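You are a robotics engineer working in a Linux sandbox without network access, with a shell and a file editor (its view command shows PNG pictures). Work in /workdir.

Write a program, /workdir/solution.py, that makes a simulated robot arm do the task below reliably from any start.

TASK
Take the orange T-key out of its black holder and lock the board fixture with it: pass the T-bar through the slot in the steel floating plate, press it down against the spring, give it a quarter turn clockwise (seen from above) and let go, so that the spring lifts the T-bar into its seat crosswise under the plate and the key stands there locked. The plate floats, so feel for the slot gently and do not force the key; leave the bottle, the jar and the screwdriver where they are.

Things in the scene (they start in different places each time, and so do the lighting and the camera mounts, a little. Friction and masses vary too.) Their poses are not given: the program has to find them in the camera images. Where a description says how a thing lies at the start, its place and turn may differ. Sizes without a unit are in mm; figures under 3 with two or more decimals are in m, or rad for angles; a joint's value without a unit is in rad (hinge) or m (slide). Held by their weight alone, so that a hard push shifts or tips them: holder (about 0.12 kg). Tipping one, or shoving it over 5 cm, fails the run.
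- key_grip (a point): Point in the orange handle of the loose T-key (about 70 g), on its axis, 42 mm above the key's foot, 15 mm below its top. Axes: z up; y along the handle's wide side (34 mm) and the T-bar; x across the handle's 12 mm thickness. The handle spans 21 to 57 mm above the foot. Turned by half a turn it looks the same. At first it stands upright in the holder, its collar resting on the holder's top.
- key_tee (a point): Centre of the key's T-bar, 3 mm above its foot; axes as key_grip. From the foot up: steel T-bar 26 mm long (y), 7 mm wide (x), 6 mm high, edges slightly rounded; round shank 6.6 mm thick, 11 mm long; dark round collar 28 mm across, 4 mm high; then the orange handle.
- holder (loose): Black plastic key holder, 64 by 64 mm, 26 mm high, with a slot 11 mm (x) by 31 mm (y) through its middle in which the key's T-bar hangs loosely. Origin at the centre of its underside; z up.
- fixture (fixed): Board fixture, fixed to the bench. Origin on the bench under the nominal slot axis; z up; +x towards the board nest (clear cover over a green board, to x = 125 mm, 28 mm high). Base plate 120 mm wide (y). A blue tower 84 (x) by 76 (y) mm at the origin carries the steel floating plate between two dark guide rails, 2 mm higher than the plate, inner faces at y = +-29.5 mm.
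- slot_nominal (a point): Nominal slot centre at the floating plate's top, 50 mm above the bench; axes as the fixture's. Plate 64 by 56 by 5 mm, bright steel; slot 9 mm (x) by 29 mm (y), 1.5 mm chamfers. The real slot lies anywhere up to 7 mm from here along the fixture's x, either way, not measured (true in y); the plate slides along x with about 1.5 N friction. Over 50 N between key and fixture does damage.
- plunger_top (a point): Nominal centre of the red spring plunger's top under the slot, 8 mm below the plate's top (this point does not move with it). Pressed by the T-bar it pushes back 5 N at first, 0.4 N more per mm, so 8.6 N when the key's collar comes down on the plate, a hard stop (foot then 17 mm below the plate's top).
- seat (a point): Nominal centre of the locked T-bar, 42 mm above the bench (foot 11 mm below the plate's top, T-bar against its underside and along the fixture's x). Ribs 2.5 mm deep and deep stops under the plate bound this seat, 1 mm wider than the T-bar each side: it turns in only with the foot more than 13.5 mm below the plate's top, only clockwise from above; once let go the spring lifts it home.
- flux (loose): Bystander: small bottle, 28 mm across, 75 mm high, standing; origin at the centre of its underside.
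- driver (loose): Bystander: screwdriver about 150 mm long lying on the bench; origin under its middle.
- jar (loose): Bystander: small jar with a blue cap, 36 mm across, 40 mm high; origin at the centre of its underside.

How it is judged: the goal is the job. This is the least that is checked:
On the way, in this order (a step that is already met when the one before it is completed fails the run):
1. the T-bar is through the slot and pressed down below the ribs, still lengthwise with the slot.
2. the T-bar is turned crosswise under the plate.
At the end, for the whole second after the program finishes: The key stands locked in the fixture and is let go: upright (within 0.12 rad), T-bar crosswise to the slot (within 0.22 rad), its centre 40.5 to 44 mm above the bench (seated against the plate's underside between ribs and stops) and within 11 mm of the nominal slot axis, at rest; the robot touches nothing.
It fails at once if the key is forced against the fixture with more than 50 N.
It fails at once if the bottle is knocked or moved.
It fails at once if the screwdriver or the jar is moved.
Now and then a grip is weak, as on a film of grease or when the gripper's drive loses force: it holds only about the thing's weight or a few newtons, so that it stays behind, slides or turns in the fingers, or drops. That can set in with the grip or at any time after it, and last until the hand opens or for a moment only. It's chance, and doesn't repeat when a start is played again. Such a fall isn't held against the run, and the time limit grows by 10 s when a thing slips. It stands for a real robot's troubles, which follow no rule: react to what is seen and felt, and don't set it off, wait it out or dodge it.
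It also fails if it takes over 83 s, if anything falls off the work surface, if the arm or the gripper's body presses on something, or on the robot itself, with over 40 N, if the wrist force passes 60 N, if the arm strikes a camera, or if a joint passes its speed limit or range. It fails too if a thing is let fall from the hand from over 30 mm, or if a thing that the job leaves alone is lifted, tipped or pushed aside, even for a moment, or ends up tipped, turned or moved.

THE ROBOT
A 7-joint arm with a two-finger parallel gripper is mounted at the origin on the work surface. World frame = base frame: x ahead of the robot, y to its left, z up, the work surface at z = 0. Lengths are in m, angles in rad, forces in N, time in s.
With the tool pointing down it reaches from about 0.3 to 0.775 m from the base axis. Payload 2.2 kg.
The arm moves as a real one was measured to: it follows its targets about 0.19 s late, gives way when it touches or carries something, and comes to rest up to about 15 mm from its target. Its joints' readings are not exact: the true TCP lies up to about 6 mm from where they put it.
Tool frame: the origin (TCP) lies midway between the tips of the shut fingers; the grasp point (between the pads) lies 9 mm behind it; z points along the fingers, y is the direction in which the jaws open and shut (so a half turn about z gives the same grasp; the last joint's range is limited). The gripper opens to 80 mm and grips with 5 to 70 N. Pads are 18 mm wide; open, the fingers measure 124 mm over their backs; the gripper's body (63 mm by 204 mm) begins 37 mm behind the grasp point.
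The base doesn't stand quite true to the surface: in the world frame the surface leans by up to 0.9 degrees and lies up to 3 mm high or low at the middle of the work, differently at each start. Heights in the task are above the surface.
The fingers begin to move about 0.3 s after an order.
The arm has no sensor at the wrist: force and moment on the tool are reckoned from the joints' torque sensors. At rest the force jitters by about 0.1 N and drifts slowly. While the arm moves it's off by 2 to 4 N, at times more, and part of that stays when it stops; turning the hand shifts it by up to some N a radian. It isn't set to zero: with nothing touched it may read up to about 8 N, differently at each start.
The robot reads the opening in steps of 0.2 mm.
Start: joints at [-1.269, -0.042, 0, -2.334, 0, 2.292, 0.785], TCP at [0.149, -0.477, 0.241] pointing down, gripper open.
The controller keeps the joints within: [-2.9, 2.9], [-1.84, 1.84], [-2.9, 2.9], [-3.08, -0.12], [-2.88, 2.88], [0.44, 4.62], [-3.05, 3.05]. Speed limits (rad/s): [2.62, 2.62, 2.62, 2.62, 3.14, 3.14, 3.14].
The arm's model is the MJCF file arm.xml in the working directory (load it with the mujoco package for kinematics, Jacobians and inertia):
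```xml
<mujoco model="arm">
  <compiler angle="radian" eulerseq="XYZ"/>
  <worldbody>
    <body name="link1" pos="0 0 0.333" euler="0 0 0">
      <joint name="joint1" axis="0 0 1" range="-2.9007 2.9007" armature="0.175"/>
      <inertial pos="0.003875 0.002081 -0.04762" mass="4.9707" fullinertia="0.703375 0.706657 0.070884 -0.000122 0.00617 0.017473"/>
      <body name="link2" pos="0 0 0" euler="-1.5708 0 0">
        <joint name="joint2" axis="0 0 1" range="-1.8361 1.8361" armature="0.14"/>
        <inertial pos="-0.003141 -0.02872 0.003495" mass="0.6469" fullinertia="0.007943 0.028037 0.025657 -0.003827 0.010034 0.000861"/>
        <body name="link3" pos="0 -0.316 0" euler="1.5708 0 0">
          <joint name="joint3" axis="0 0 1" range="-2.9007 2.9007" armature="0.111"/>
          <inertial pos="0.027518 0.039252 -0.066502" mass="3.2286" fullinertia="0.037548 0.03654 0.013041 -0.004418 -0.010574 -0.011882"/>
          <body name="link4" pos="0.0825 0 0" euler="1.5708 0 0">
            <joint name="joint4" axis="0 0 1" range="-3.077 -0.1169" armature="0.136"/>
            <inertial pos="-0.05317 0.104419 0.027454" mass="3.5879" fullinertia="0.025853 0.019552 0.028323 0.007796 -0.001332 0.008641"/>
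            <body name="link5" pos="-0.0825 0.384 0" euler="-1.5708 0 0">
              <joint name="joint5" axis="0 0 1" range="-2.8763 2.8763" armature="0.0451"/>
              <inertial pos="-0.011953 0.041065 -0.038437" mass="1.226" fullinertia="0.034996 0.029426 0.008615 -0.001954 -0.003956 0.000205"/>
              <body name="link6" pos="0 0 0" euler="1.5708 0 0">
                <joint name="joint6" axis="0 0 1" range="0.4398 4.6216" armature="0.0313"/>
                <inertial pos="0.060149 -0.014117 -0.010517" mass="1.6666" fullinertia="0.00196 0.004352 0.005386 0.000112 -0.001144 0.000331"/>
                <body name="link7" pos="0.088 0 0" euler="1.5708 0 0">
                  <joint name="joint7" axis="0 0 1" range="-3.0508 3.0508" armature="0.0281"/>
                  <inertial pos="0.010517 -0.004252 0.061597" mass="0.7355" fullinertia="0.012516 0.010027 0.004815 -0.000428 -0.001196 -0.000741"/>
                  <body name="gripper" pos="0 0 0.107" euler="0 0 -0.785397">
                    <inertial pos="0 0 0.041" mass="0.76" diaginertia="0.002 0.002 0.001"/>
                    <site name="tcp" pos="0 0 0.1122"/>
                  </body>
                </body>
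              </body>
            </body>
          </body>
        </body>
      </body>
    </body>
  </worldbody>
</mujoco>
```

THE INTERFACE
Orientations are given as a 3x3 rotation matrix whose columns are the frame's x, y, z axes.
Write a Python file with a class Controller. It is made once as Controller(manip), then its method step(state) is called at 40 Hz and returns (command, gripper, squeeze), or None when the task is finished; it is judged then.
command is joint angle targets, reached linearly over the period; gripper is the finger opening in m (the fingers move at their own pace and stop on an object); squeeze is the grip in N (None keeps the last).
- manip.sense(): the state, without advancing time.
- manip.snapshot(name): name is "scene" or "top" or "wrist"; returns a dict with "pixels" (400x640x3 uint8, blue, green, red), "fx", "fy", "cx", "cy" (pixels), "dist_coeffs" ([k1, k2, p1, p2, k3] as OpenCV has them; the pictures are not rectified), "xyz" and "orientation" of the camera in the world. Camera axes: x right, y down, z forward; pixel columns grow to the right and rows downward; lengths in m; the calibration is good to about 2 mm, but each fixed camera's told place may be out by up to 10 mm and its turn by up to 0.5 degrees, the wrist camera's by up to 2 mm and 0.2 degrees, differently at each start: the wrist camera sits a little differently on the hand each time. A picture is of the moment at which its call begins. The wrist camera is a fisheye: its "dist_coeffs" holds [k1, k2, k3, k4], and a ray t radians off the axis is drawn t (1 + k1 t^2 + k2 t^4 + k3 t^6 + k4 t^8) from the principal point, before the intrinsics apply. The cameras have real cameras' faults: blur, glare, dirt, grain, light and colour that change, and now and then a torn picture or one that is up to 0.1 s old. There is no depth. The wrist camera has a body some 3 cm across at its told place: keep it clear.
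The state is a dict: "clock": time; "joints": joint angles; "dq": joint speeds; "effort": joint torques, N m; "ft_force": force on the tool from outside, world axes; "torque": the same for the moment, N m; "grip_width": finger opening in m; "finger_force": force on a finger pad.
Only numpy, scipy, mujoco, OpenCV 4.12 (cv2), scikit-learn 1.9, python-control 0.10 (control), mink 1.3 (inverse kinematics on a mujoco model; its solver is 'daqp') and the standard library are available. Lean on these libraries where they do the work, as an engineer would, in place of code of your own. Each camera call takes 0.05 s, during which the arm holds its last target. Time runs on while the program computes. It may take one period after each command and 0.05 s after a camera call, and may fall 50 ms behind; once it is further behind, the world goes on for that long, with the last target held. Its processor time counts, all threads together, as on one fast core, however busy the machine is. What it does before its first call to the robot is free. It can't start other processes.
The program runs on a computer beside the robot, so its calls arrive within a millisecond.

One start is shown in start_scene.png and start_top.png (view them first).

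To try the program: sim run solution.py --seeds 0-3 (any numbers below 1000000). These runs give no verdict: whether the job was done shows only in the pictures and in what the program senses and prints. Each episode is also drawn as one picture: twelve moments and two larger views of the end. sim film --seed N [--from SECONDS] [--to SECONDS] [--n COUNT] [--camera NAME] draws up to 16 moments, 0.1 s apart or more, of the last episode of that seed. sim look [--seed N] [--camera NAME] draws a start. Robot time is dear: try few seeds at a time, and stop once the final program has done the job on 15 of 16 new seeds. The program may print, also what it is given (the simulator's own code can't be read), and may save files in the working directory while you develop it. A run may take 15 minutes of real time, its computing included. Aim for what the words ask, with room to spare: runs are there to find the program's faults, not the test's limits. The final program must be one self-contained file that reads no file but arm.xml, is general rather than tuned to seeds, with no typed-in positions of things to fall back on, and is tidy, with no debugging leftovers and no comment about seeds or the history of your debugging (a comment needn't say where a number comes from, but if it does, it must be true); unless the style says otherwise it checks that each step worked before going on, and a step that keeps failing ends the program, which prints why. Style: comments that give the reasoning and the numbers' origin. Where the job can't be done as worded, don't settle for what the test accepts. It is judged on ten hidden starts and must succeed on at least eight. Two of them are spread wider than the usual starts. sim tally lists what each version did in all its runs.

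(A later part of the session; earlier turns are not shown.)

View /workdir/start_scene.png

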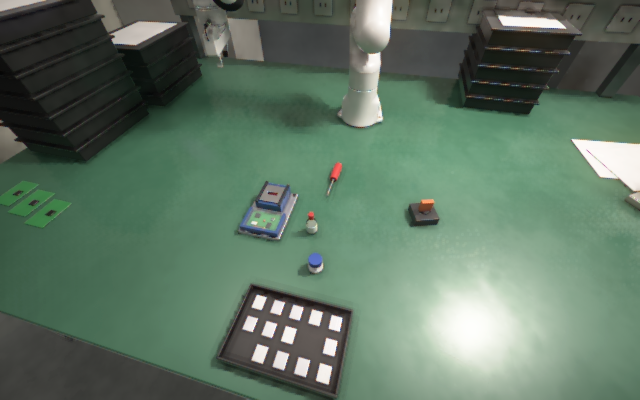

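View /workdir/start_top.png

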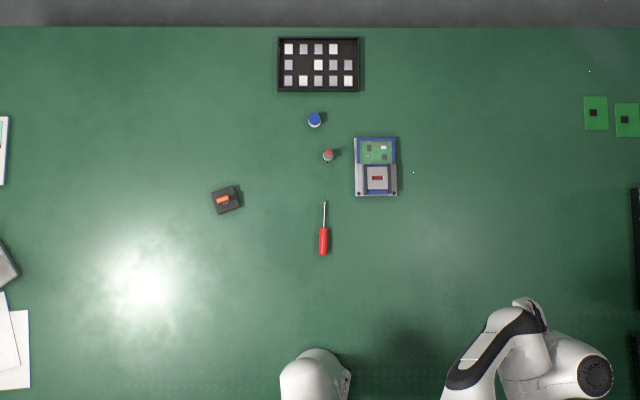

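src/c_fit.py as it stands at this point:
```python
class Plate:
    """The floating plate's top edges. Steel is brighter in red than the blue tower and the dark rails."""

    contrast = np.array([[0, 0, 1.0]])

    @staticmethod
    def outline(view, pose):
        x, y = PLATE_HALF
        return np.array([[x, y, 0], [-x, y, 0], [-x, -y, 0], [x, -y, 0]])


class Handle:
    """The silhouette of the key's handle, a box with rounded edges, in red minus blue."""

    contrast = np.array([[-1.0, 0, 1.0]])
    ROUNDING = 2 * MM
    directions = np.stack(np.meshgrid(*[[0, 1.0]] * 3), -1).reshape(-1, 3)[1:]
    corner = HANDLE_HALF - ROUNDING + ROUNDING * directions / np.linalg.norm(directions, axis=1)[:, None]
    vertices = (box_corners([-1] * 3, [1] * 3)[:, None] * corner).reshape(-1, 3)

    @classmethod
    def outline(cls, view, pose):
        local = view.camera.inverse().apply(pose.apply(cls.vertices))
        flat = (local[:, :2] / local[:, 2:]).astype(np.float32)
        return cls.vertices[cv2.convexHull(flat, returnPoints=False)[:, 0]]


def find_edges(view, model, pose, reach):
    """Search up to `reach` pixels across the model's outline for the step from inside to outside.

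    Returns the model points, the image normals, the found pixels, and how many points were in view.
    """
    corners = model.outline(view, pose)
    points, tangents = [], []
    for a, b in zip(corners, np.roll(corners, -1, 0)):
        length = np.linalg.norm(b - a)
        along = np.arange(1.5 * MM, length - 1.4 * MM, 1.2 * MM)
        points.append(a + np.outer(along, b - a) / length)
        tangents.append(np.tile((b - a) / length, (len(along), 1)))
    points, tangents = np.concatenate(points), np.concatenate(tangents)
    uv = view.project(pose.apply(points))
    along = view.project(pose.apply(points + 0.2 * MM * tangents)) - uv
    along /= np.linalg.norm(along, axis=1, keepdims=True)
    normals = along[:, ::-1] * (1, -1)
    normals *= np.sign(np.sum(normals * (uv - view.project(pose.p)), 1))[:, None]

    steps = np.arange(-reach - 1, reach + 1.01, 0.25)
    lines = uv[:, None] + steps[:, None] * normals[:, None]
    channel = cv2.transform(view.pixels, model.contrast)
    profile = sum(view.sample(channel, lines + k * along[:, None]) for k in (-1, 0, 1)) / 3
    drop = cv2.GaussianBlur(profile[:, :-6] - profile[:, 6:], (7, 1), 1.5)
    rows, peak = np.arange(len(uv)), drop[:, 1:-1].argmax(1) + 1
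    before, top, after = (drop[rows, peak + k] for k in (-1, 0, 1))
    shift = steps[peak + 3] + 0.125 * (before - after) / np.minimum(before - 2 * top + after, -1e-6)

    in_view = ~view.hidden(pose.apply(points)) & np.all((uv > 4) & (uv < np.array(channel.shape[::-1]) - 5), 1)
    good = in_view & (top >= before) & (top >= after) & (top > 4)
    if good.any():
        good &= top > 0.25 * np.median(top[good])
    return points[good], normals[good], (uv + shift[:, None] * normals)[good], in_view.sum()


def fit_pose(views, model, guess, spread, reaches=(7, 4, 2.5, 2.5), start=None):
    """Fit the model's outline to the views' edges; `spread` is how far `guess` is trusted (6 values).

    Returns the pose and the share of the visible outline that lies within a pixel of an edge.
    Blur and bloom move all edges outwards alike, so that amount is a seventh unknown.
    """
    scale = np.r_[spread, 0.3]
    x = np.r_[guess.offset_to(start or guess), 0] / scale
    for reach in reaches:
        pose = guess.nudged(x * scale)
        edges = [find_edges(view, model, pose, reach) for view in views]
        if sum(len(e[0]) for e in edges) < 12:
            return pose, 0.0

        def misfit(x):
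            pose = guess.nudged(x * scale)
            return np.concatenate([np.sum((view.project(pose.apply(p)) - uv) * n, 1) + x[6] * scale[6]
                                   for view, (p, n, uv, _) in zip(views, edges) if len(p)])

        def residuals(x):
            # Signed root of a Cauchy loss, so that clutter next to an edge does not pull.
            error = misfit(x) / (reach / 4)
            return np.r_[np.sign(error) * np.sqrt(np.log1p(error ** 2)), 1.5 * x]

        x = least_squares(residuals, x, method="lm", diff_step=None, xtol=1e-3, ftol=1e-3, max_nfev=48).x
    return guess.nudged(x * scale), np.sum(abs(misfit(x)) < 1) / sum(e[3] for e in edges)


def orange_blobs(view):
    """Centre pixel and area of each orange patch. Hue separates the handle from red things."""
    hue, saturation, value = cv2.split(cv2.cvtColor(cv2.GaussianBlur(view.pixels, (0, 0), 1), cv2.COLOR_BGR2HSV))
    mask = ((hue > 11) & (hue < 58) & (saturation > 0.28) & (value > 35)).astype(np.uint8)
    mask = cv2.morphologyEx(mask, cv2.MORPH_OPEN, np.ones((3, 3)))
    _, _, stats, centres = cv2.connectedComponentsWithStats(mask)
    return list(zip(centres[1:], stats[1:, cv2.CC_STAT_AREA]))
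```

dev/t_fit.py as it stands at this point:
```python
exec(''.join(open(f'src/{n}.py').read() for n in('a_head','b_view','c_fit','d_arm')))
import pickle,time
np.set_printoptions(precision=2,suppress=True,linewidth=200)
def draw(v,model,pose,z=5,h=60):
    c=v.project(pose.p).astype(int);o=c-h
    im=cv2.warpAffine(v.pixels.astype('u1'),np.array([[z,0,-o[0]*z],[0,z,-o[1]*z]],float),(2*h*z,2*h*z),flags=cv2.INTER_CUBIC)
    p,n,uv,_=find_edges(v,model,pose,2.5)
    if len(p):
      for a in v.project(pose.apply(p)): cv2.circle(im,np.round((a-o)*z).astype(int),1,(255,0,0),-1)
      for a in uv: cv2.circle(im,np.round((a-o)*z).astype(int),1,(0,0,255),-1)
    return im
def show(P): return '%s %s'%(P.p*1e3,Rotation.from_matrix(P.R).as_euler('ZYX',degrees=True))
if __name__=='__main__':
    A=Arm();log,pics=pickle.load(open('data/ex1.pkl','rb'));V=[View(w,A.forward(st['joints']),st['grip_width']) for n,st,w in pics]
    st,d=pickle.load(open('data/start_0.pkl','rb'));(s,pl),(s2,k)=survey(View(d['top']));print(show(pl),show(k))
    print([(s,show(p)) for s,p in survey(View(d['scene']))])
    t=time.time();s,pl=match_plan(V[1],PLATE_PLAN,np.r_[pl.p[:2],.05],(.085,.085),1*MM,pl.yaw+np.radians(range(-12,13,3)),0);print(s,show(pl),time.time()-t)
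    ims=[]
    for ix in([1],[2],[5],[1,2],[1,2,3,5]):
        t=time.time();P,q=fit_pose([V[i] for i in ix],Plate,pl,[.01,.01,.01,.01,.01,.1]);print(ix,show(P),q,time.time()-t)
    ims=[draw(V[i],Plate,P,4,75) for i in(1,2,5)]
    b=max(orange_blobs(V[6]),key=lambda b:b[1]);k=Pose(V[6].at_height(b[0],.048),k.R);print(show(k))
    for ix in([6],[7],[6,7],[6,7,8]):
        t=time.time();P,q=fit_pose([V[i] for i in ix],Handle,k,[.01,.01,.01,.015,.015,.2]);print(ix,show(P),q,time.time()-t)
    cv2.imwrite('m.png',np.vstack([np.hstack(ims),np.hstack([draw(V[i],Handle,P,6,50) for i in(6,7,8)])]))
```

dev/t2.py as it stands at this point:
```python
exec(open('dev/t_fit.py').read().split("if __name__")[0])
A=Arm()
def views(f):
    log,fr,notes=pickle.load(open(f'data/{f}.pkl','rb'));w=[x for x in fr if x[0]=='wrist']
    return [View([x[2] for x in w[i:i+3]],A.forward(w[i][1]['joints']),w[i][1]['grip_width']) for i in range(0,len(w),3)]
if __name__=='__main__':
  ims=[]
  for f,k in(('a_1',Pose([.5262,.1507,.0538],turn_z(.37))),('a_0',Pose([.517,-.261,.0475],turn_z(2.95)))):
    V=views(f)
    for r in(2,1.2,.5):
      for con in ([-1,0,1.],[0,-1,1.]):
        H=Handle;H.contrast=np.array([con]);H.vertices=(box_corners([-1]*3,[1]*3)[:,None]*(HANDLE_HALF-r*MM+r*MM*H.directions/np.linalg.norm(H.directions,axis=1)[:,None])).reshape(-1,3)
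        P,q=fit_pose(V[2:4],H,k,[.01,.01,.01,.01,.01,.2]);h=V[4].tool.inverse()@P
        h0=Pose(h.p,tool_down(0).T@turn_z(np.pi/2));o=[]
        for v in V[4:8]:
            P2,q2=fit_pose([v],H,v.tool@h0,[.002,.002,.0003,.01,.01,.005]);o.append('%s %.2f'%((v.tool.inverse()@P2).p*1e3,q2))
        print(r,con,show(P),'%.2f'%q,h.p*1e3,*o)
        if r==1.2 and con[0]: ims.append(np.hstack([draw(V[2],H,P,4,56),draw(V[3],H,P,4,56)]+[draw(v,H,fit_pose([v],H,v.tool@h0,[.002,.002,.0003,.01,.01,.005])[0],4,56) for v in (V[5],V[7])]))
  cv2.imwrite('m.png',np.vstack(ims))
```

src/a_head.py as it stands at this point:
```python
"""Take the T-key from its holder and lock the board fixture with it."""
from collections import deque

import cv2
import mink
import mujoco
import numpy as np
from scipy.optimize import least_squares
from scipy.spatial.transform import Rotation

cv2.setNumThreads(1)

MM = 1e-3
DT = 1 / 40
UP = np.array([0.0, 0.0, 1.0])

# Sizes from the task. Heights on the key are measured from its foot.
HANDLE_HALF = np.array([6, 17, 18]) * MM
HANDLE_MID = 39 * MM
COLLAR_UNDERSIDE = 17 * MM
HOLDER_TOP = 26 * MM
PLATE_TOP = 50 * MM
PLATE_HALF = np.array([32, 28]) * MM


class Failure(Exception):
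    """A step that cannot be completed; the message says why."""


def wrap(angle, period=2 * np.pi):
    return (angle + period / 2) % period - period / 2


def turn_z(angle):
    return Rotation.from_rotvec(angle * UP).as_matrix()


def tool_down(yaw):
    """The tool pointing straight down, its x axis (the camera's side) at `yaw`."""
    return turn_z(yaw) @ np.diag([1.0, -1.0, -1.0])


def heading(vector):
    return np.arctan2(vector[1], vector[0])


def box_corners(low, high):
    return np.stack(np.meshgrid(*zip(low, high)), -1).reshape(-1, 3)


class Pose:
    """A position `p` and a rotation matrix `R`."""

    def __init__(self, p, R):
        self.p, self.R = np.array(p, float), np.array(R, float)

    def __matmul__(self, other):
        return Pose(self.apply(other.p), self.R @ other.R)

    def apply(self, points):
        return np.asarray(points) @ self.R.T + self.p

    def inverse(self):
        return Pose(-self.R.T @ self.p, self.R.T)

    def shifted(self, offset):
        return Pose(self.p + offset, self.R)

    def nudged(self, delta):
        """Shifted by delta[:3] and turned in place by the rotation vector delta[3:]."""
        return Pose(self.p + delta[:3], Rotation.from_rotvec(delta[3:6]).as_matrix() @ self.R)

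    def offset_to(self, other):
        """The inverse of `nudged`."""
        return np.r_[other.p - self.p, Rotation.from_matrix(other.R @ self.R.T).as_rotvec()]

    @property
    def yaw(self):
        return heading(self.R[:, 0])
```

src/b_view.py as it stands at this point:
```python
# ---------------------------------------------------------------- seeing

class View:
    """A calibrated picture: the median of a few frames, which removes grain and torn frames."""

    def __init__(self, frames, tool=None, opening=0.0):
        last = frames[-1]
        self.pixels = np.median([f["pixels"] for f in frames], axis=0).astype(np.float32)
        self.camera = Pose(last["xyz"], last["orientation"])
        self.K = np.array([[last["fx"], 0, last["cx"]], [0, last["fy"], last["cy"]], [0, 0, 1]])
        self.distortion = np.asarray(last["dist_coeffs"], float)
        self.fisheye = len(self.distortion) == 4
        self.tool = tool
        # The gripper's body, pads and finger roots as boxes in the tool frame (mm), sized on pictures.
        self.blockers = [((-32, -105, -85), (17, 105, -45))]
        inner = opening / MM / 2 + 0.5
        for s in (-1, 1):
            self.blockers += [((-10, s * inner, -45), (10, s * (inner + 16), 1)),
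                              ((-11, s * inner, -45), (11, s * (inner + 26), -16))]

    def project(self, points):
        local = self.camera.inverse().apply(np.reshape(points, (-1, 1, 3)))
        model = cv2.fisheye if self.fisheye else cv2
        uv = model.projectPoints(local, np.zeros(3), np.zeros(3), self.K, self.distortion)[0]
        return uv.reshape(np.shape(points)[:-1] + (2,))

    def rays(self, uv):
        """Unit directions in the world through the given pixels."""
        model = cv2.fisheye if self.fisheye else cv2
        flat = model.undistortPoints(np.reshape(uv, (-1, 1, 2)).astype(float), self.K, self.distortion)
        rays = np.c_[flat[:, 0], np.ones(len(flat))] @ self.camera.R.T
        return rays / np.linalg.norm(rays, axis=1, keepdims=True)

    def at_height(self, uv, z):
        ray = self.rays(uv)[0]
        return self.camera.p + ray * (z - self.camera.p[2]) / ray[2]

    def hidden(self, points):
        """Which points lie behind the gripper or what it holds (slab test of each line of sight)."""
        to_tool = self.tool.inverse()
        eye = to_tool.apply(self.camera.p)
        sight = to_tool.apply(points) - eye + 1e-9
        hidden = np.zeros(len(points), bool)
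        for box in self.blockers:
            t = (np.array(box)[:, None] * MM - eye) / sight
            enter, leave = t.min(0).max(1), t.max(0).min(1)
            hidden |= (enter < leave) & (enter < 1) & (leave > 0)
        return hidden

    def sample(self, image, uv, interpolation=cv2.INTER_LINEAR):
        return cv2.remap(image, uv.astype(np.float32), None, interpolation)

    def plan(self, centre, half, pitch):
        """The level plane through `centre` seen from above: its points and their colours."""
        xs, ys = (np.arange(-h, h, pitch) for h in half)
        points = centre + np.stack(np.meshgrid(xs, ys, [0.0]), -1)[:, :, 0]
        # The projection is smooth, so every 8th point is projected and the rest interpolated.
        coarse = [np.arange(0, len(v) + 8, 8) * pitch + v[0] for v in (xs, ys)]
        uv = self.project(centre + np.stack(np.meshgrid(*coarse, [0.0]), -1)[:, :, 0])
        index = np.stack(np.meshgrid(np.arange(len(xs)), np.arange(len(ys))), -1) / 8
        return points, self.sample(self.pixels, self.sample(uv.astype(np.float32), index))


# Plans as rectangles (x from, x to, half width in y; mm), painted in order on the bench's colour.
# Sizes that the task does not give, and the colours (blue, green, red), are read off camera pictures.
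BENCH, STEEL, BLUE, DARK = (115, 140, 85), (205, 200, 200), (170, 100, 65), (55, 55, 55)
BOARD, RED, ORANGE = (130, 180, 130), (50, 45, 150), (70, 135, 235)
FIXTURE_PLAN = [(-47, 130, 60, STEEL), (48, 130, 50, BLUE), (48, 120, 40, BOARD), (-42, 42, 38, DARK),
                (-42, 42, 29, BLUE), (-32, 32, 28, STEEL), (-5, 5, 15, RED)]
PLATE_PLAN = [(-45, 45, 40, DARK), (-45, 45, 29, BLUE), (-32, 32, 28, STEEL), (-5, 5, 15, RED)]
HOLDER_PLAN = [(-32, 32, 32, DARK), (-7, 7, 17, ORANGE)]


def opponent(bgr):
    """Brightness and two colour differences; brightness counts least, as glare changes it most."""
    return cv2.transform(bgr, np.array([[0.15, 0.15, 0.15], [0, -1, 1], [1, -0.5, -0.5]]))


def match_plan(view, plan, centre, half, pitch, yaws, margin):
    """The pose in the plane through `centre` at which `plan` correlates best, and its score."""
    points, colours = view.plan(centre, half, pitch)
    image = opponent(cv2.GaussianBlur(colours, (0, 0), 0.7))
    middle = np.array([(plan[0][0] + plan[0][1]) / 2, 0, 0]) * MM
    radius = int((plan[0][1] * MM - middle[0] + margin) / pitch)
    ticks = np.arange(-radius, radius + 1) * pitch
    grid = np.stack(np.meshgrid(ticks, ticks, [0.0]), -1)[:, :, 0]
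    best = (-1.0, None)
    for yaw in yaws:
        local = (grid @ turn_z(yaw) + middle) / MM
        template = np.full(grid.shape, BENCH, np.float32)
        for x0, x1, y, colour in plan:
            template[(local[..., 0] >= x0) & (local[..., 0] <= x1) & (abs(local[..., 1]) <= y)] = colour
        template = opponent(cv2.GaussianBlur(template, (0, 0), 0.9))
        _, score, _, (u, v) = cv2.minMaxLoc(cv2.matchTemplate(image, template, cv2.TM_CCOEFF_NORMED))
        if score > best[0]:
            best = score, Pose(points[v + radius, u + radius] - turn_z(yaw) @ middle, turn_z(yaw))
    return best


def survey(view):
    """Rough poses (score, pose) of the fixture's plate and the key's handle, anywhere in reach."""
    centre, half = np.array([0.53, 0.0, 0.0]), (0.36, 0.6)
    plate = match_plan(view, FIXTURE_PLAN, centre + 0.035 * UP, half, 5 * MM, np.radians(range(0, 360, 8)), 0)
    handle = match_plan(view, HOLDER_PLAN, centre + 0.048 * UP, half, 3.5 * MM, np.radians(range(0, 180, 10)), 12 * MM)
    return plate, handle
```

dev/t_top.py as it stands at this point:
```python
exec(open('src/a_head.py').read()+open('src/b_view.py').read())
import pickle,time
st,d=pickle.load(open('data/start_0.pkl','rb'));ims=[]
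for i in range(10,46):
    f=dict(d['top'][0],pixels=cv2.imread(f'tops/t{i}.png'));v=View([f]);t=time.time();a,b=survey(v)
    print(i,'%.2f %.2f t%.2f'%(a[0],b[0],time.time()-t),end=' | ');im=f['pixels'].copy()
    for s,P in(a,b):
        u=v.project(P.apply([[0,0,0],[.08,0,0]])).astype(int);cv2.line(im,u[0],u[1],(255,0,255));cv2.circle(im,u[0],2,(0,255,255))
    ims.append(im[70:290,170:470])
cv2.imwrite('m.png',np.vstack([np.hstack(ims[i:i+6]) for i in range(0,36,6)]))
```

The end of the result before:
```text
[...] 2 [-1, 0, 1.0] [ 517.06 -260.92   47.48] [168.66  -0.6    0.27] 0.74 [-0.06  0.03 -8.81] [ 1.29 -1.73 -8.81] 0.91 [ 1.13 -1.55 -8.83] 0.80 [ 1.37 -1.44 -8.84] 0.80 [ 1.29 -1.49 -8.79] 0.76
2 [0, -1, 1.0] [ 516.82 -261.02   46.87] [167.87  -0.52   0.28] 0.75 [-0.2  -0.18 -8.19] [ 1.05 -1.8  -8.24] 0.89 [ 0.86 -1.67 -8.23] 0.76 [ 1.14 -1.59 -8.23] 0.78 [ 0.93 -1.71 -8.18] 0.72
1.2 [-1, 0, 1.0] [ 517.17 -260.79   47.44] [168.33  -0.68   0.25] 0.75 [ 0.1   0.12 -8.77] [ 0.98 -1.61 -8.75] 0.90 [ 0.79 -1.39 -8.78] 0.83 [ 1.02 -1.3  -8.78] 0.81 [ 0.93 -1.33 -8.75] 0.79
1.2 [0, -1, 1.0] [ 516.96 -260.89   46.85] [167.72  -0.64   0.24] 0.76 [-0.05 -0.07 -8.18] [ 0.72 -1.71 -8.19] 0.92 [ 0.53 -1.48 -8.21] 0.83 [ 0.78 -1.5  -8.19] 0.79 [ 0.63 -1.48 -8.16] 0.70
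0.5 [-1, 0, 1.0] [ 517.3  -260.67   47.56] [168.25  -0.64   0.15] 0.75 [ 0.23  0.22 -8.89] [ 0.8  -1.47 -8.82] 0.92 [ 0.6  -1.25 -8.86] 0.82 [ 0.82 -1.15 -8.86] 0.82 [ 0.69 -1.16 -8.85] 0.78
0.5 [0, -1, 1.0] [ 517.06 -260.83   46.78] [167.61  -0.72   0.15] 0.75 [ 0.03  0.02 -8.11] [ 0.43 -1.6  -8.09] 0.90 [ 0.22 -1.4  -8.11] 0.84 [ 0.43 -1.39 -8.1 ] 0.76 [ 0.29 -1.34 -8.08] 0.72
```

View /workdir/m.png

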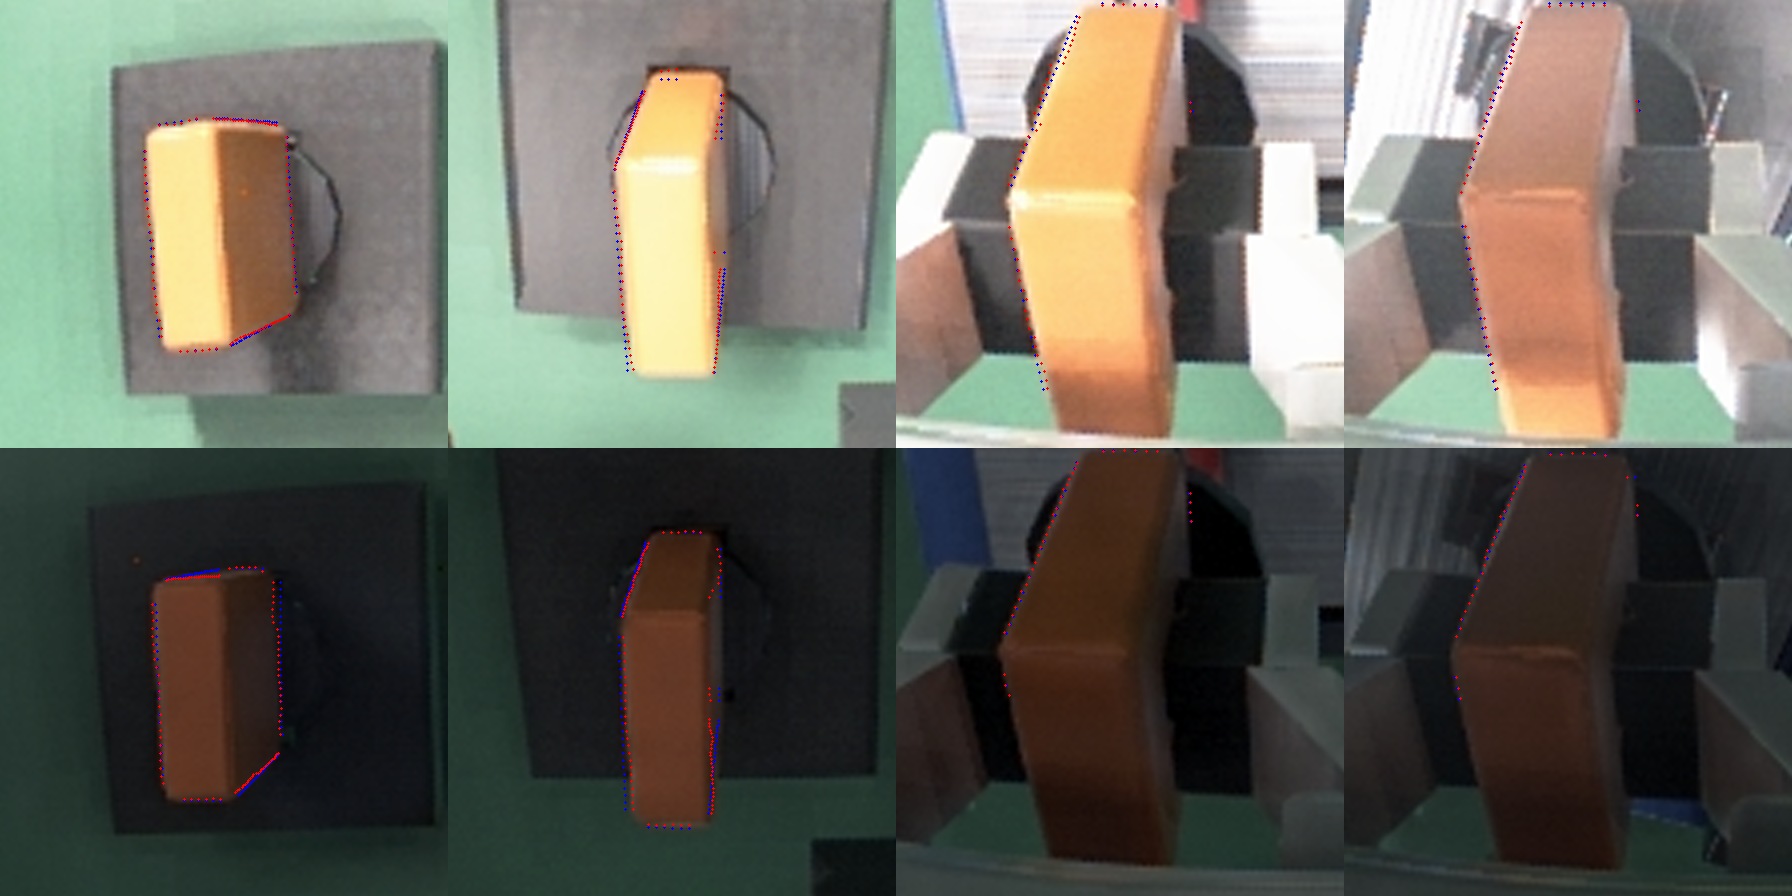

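```bash
cd /workdir; python - <<'E'
s=open('src/c_fit.py').read()
s=s.replace('''        return np.array([[x, y, 0], [-x, y, 0], [-x, -y, 0], [x, -y, 0]])
''','''        return np.array([[x, y, 0], [-x, y, 0], [-x, -y, 0], [x, -y, 0]])

    @staticmethod
    def sharp(eye, points):
        return np.ones(len(points), bool)
''')
s=s.replace('ROUNDING = 2 * MM','ROUNDING = 1.5 * MM')
s=s.replace('''[:, 0]]


def find_edges''','''[:, 0]]

    @classmethod
    def sharp(cls, eye, points):
        """A face seen at under 14 degrees mirrors its surroundings, so its outer edge is not orange."""
        sine = (abs(eye) - HANDLE_HALF) / np.linalg.norm(eye)
        on_face = points * np.sign(eye) > HANDLE_HALF - cls.ROUNDING
        return ~np.any(on_face & (sine > 0) & (sine < 0.24), axis=1)


def find_edges''')
s=s.replace('''    Returns the model points, the image normals, the found pixels, and how many points were in view.
''','''    Returns the model points, their image normals, the pixels found, their weights, and the number
    of points in view. Errors along one edge are alike, so a long edge counts little more than a short one.
''')
s=s.replace('''    points, tangents = [], []
''','''    points, tangents, weights = [], [], []
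''').replace("np.arange(1.5 * MM, length - 1.4 * MM, 1.2 * MM)","np.arange(MM, length - 0.9 * MM, MM)")
s=s.replace('''    points, tangents = np.concatenate(points), np.concatenate(tangents)
''','''        weights.append(np.full(len(along), 8 / (len(along) + 4)))
    points, tangents, weights = map(np.concatenate, (points, tangents, weights))
''')
s=s.replace('''    good = in_view &''','''    in_view &= model.sharp(pose.inverse().apply(view.camera.p), points)
    good = in_view &''')
s=s.replace("[good], in_view.sum()","[good], weights[good], in_view.sum()")
s=s.replace("(p, n, uv, _) in","(p, n, uv, _, _) in").replace("sum(e[3] for e","sum(e[4] for e")
s=s.replace('''            return pose, 0.0
''','''            return pose, 0.0
        weights = np.concatenate([e[3] for e in edges])
''').replace("np.sqrt(np.log1p(error ** 2)), 1.5 * x]","np.sqrt(weights * np.log1p(error ** 2)), x]").replace(" diff_step=None,","")
s=s.replace("top > 0.25 * np.median","top > 0.2 * np.median")
open('src/c_fit.py','w').write(s)
E
sed -i 's/p,n,uv,_=find/p,n,uv,_,_=find/' dev/t_fit.py; sed -i 's/for r in(2,1.2,.5)/for r in(1.5,)/; s/r==1.2/r==1.5/; s/\[0,-1,1.\])/[-.5,-.5,1.])/' dev/t2.py; OMP_NUM_THREADS=1 python dev/t2.py
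```

```text
1.5 [-1, 0, 1.0] [525.85 150.63  51.78] [19.25  0.44  0.09] 0.85 [ 0.2  -0.44 -6.59] [ 1.29  0.57 -6.57] 1.00 [ 1.04  0.5  -6.55] 0.77 [ 1.03  1.14 -6.61] 0.88 [ 1.03  0.87 -6.52] 1.00
1.5 [-0.5, -0.5, 1.0] [525.78 150.64  52.03] [19.58  0.47  0.04] 0.87 [ 0.24 -0.49 -6.84] [ 1.49  0.54 -6.82] 1.00 [ 1.25  0.39 -6.79] 0.71 [ 1.2   1.17 -6.86] 0.85 [ 1.15  0.98 -6.77] 0.98
1.5 [-1, 0, 1.0] [ 517.79 -260.68   47.43] [169.75  -0.17   0.  ] 0.81 [ 0.32  0.7  -8.75] [ 1.1  -1.61 -8.76] 1.00 [ 0.91 -1.52 -8.76] 1.00 [ 1.14 -1.38 -8.77] 1.00 [ 1.03 -1.38 -8.74] 1.00
1.5 [-0.5, -0.5, 1.0] [ 517.79 -260.7    47.32] [169.85  -0.18  -0.03] 0.80 [ 0.3   0.7  -8.64] [ 1.08 -1.63 -8.65] 1.00 [ 0.87 -1.53 -8.65] 1.00 [ 1.11 -1.41 -8.66] 1.00 [ 0.98 -1.4  -8.63] 1.00
```

```bash
cd /workdir; cat > src/a_head.py <<'E'
"""Take the T-key from its holder and lock the board fixture with it.

A fixed camera gives rough places; the wrist camera then fits the edges of the floating plate and
of the key's handle. Key and slot are last measured in one and the same wrist picture, so the errors
of the camera mount and of the joint readings drop out. Heights in the slot are found by feel.

After every release the key is looked for afresh and the next step follows from where it is. That one
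loop covers all that a weak grip can leave behind: a key still in the holder, half turned in the
slot, or lying on the bench.
"""
from collections import deque

import cv2
import mink
import mujoco
import numpy as np
from scipy.optimize import least_squares
from scipy.spatial.transform import Rotation

cv2.setNumThreads(1)

MM = 1e-3
DEG = np.pi / 180
DT = 1 / 40
UP = np.array([0.0, 0.0, 1.0])

# Sizes from the task. A key's pose is that of its handle's centre, a plate's that of the slot's mouth.
HANDLE_HALF = np.array([6, 17, 18]) * MM
FOOT = np.array([0, 0, -39]) * MM
HANDLE_IN_HOLDER = 48 * MM
PLATE_TOP = 50 * MM
PLATE_HALF = np.array([32, 28]) * MM
PLUNGER_DEPTH, SEAT_DEPTH, RIB_DEPTH, STOP_DEPTH = 8 * MM, 11 * MM, 13.5 * MM, 17 * MM


class Setback(Exception):
    """A step went wrong in a way that letting go and starting over from the key's place can mend."""


class Failure(Exception):
    """The job cannot be finished; the message says why."""


# ---------------------------------------------------------------- geometry

def wrap(angle, period=2 * np.pi):
    return (angle + period / 2) % period - period / 2


def unit(vectors):
    return vectors / np.linalg.norm(vectors, axis=-1, keepdims=True)


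def rotation(vector):
    return Rotation.from_rotvec(vector).as_matrix()


def turn_z(angle):
    return rotation(angle * UP)


def tool_down(yaw):
    """The tool pointing straight down, its x axis (the camera's side) at `yaw`."""
    return turn_z(yaw) @ np.diag([1.0, -1.0, -1.0])


def heading(vector):
    return np.arctan2(vector[1], vector[0])


def angle_between(a, b):
    return np.arccos(np.clip(a @ b, -1, 1))


def box_corners(low, high):
    return np.stack(np.meshgrid(*zip(low, high)), -1).reshape(-1, 3)


class Pose:
    """A position `p` and a rotation matrix `R`."""

    def __init__(self, p, R=np.eye(3)):
        self.p, self.R = np.array(p, float), np.array(R, float)

    def __matmul__(self, other):
        return Pose(self.apply(other.p), self.R @ other.R)

    def apply(self, points):
        return np.asarray(points) @ self.R.T + self.p

    def inverse(self):
        return Pose(-self.R.T @ self.p, self.R.T)

    def shifted(self, offset):
        return Pose(self.p + offset, self.R)

    def raised_to(self, z):
        return Pose(np.r_[self.p[:2], z], self.R)

    def turned_about(self, point, R):
        return Pose(point + R @ (self.p - point), R @ self.R)

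    def nudged(self, delta):
        """Shifted by delta[:3] and turned in place by the rotation vector delta[3:6]."""
        return Pose(self.p + delta[:3], rotation(delta[3:6]) @ self.R)

    def offset_to(self, other):
        """The delta with which `nudged` gives `other`."""
        return np.r_[other.p - self.p, Rotation.from_matrix(other.R @ self.R.T).as_rotvec()]

    @property
    def yaw(self):
        return heading(self.R[:, 0])


def behind(frame, boxes, eye, points):
    """Which points have one of the boxes (corner pairs in `frame`, mm) between them and the eye."""
    to_frame = frame.inverse()
    eye = to_frame.apply(eye)
    sight = to_frame.apply(points) - eye + 1e-9
    hidden = np.zeros(len(points), bool)
    for box in boxes:
        t = (np.array(box)[:, None] * MM - eye) / sight
        enter, leave = t.min(0).max(1), t.max(0).min(1)
        hidden |= (enter < leave) & (enter < 1) & (leave > 0)
    return hidden


def hand_boxes(opening):
    """The gripper's body, pads and finger roots in the tool frame (mm), from the task and pictures."""
    inner = opening / MM / 2 + 0.5
    boxes = [((-17, -102, -112), (17, 102, -45)), ((-32, -102, -112), (32, 102, -60))]
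    for s in (-1, 1):
        boxes += [((-10, s * inner, -45), (10, s * (inner + 14), 0)),
                  ((-11, s * inner, -45), (11, s * (inner + 25), -16))]
    return boxes


# The key's parts in its own frame (mm); the round collar is two crossed boxes.
HANDLE_BOX = [((-6, -17, -18), (6, 17, 18))]
COLLAR_BOXES = [((-14, -7, -22), (14, 7, -18)), ((-7, -14, -22), (7, 14, -18)), ((-11, -11, -22), (11, 11, -18))]


E
sed -i 's/two crossed boxes/three crossed boxes/' src/a_head.py
cat > src/b_view.py <<'E'
# ---------------------------------------------------------------- seeing

class View:
    """A calibrated picture: the median of a few frames, which removes grain and torn frames."""

    def __init__(self, frames, tool=None, opening=0.0):
        last = frames[-1]
        self.pixels = np.median([f["pixels"] for f in frames], axis=0).astype(np.float32)
        self.camera = Pose(last["xyz"], last["orientation"])
        self.K = np.array([[last["fx"], 0, last["cx"]], [0, last["fy"], last["cy"]], [0, 0, 1]])
        self.distortion = np.asarray(last["dist_coeffs"], float)
        self.lens = cv2.fisheye if len(self.distortion) == 4 else cv2
        self.tool = tool
        self.blockers = [(tool, hand_boxes(opening))] if tool else []

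    def project(self, points):
        local = self.camera.inverse().apply(np.reshape(points, (-1, 1, 3)))
        uv = self.lens.projectPoints(local, np.zeros(3), np.zeros(3), self.K, self.distortion)[0]
        return uv.reshape(np.shape(points)[:-1] + (2,))

    def ray(self, uv):
        flat = self.lens.undistortPoints(np.reshape(uv, (1, 1, 2)).astype(float), self.K, self.distortion)
        return unit(self.camera.R @ np.r_[flat.ravel(), 1])

    def at_height(self, ray, z):
        return self.camera.p + ray * (z - self.camera.p[2]) / ray[2]

    def sees(self, points):
        uv = self.project(points)
        seen = np.all((uv > 4) & (uv < np.array(self.pixels.shape[1::-1]) - 5), axis=1)
        for frame, boxes in self.blockers:
            seen &= ~behind(frame, boxes, self.camera.p, points)
        return seen

    def from_above(self, centre, half, pitch):
        """The level plane through `centre` as a grid of points, and their colours."""
        xs, ys = (np.arange(-h, h, pitch) for h in half)
        # The projection is smooth, so every 8th point is projected and the rest interpolated.
        coarse = [np.arange(0, len(v) + 8, 8) * pitch + v[0] for v in (xs, ys)]
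        uv = self.project(centre + level_grid(*coarse)).astype(np.float32)
        index = level_grid(np.arange(len(xs)), np.arange(len(ys)))[..., :2] / 8
        return centre + level_grid(xs, ys), sample(self.pixels, sample(uv, index))


def level_grid(xs, ys):
    return np.stack(np.meshgrid(xs, ys, [0.0]), -1)[:, :, 0]


def sample(image, uv):
    return cv2.remap(image, uv.astype(np.float32), None, cv2.INTER_LINEAR)


# Plans of things seen from above: rectangles (x from, x to, half width in y; mm) painted in order.
# The colours (blue, green, red) and the sizes that the task does not give are read off pictures.
BENCH, STEEL, BLUE, DARK = (115, 140, 85), (205, 200, 200), (170, 100, 65), (55, 55, 55)
BOARD, RED, ORANGE = (130, 180, 130), (55, 50, 180), (70, 135, 235)
FIXTURE_PLAN = [(-47, 130, 60, STEEL), (48, 130, 50, BLUE), (48, 120, 40, BOARD), (-42, 42, 38, DARK),
                (-42, 42, 29, BLUE), (-32, 32, 28, STEEL), (-5, 5, 15, RED)]
PLATE_PLAN = [(-45, 45, 40, DARK), (-45, 45, 29, BLUE), (-32, 32, 28, STEEL), (-5, 5, 15, RED)]
HOLDER_PLAN = [(-44, 44, 44, BENCH), (-32, 32, 32, DARK), (-7, 7, 17, ORANGE)]
DRIVER_PLAN = [(-80, 80, 20, BENCH), (0, 75, 3, STEEL), (-75, 0, 11, RED)]
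JAR_PLAN = [(-30, 30, 30, BENCH), (-16, 16, 16, BLUE)]
BOTTLE_PLAN = [(-26, 26, 26, BENCH), (-12, 12, 12, STEEL), (-8, 8, 8, RED)]


def opponent(bgr):
    """Brightness and two colour differences; brightness counts least, as glare changes it most."""
    return cv2.transform(bgr, np.array([[0.15, 0.15, 0.15], [0, -1, 1], [1, -0.5, -0.5]]))


def match_plan(view, plan, centre, half, pitch, yaws, taken=()):
    """The pose in the level plane through `centre` at which `plan` correlates best, and its score.

    `taken` lists (pose, plan) of things already found; no match is sought on top of them.
    """
    points, colours = view.from_above(centre, half, pitch)
    image = opponent(cv2.GaussianBlur(colours, (0, 0), 0.7))
    middle = np.array([(plan[0][0] + plan[0][1]) / 2, 0, 0]) * MM
    radius = int((plan[0][1] * MM - middle[0]) / pitch)
    ticks = np.arange(-radius, radius + 1) * pitch
    points = points[radius:-radius, radius:-radius]
    free = np.ones(points.shape[:2], np.uint8)
    for pose, other in taken:
        free[covers(other[0], pose.inverse().apply(points))] = 0
    best = (-1.0, None)
    for yaw in yaws:
        local = level_grid(ticks, ticks) @ turn_z(yaw) + middle
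        template = np.full(local.shape, BENCH, np.float32)
        for patch in plan:
            template[covers(patch, local)] = patch[3]
        template = opponent(cv2.GaussianBlur(template, (0, 0), 0.9))
        _, score, _, (u, v) = cv2.minMaxLoc(cv2.matchTemplate(image, template, cv2.TM_CCOEFF_NORMED), free)
        if score > best[0]:
            best = score, Pose(points[v, u] - turn_z(yaw) @ middle, turn_z(yaw))
    return best


def covers(patch, points):
    x, y = points[..., 0] / MM, points[..., 1] / MM
    return (x >= patch[0]) & (x <= patch[1]) & (abs(y) <= patch[2])


# The part of the bench in front of the robot that is searched: about the arm's reach.
WORK_CENTRE, WORK_HALF = np.array([0.52, 0.0, 0.0]), (0.36, 0.6)


def survey(view, plan, height, pitch, yaws, taken=()):
    """The rough pose of a thing anywhere in the work area."""
    return match_plan(view, plan, WORK_CENTRE + height * UP, WORK_HALF, pitch, np.radians(yaws), taken)[1]


def find_bystanders(view, fixture, holder):
    """Rough poses of the screwdriver, the jar and the bottle's cap."""
    taken = [(fixture, FIXTURE_PLAN), (holder, HOLDER_PLAN)]
    for plan, height, yaws in ((DRIVER_PLAN, 12, range(0, 360, 8)), (JAR_PLAN, 40, [0]), (BOTTLE_PLAN, 70, [0])):
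        taken.append((survey(view, plan, height * MM, 4 * MM, yaws, taken), plan))
    return [pose for pose, _ in taken[2:]]


E
cat > dev/t_top.py <<'E'
exec(open('src/a_head.py').read()+open('src/b_view.py').read())
import pickle,time
st,d=pickle.load(open('data/start_0.pkl','rb'));ims=[]
for i in range(10,46):
    f=dict(d['top'][0],pixels=cv2.imread(f'tops/t{i}.png'));v=View([f]);t=time.time()
    a=survey(v,FIXTURE_PLAN,.035,.005,range(0,360,8));b=survey(v,HOLDER_PLAN,.048,.0035,range(0,180,10),[(a,FIXTURE_PLAN)]);o=find_bystanders(v,a,b)
    im=f['pixels'].copy()
    for P,c in zip([a,b]+o,[(255,0,255),(255,0,255),(0,0,0),(0,255,255),(255,0,0)]):
        u=v.project(P.apply([[0,0,0],[.08,0,0]])).astype(int);cv2.line(im,u[0],u[1],c);cv2.circle(im,u[0],9,c)
    ims.append(im[70:290,170:470])
print(time.time()-t)
cv2.imwrite('m.png',np.vstack([np.hstack(ims[i:i+6]) for i in range(0,36,6)]))
E
OMP_NUM_THREADS=1 python dev/t_top.py
```

View /workdir/m.png

```text
0.5006101131439209
```

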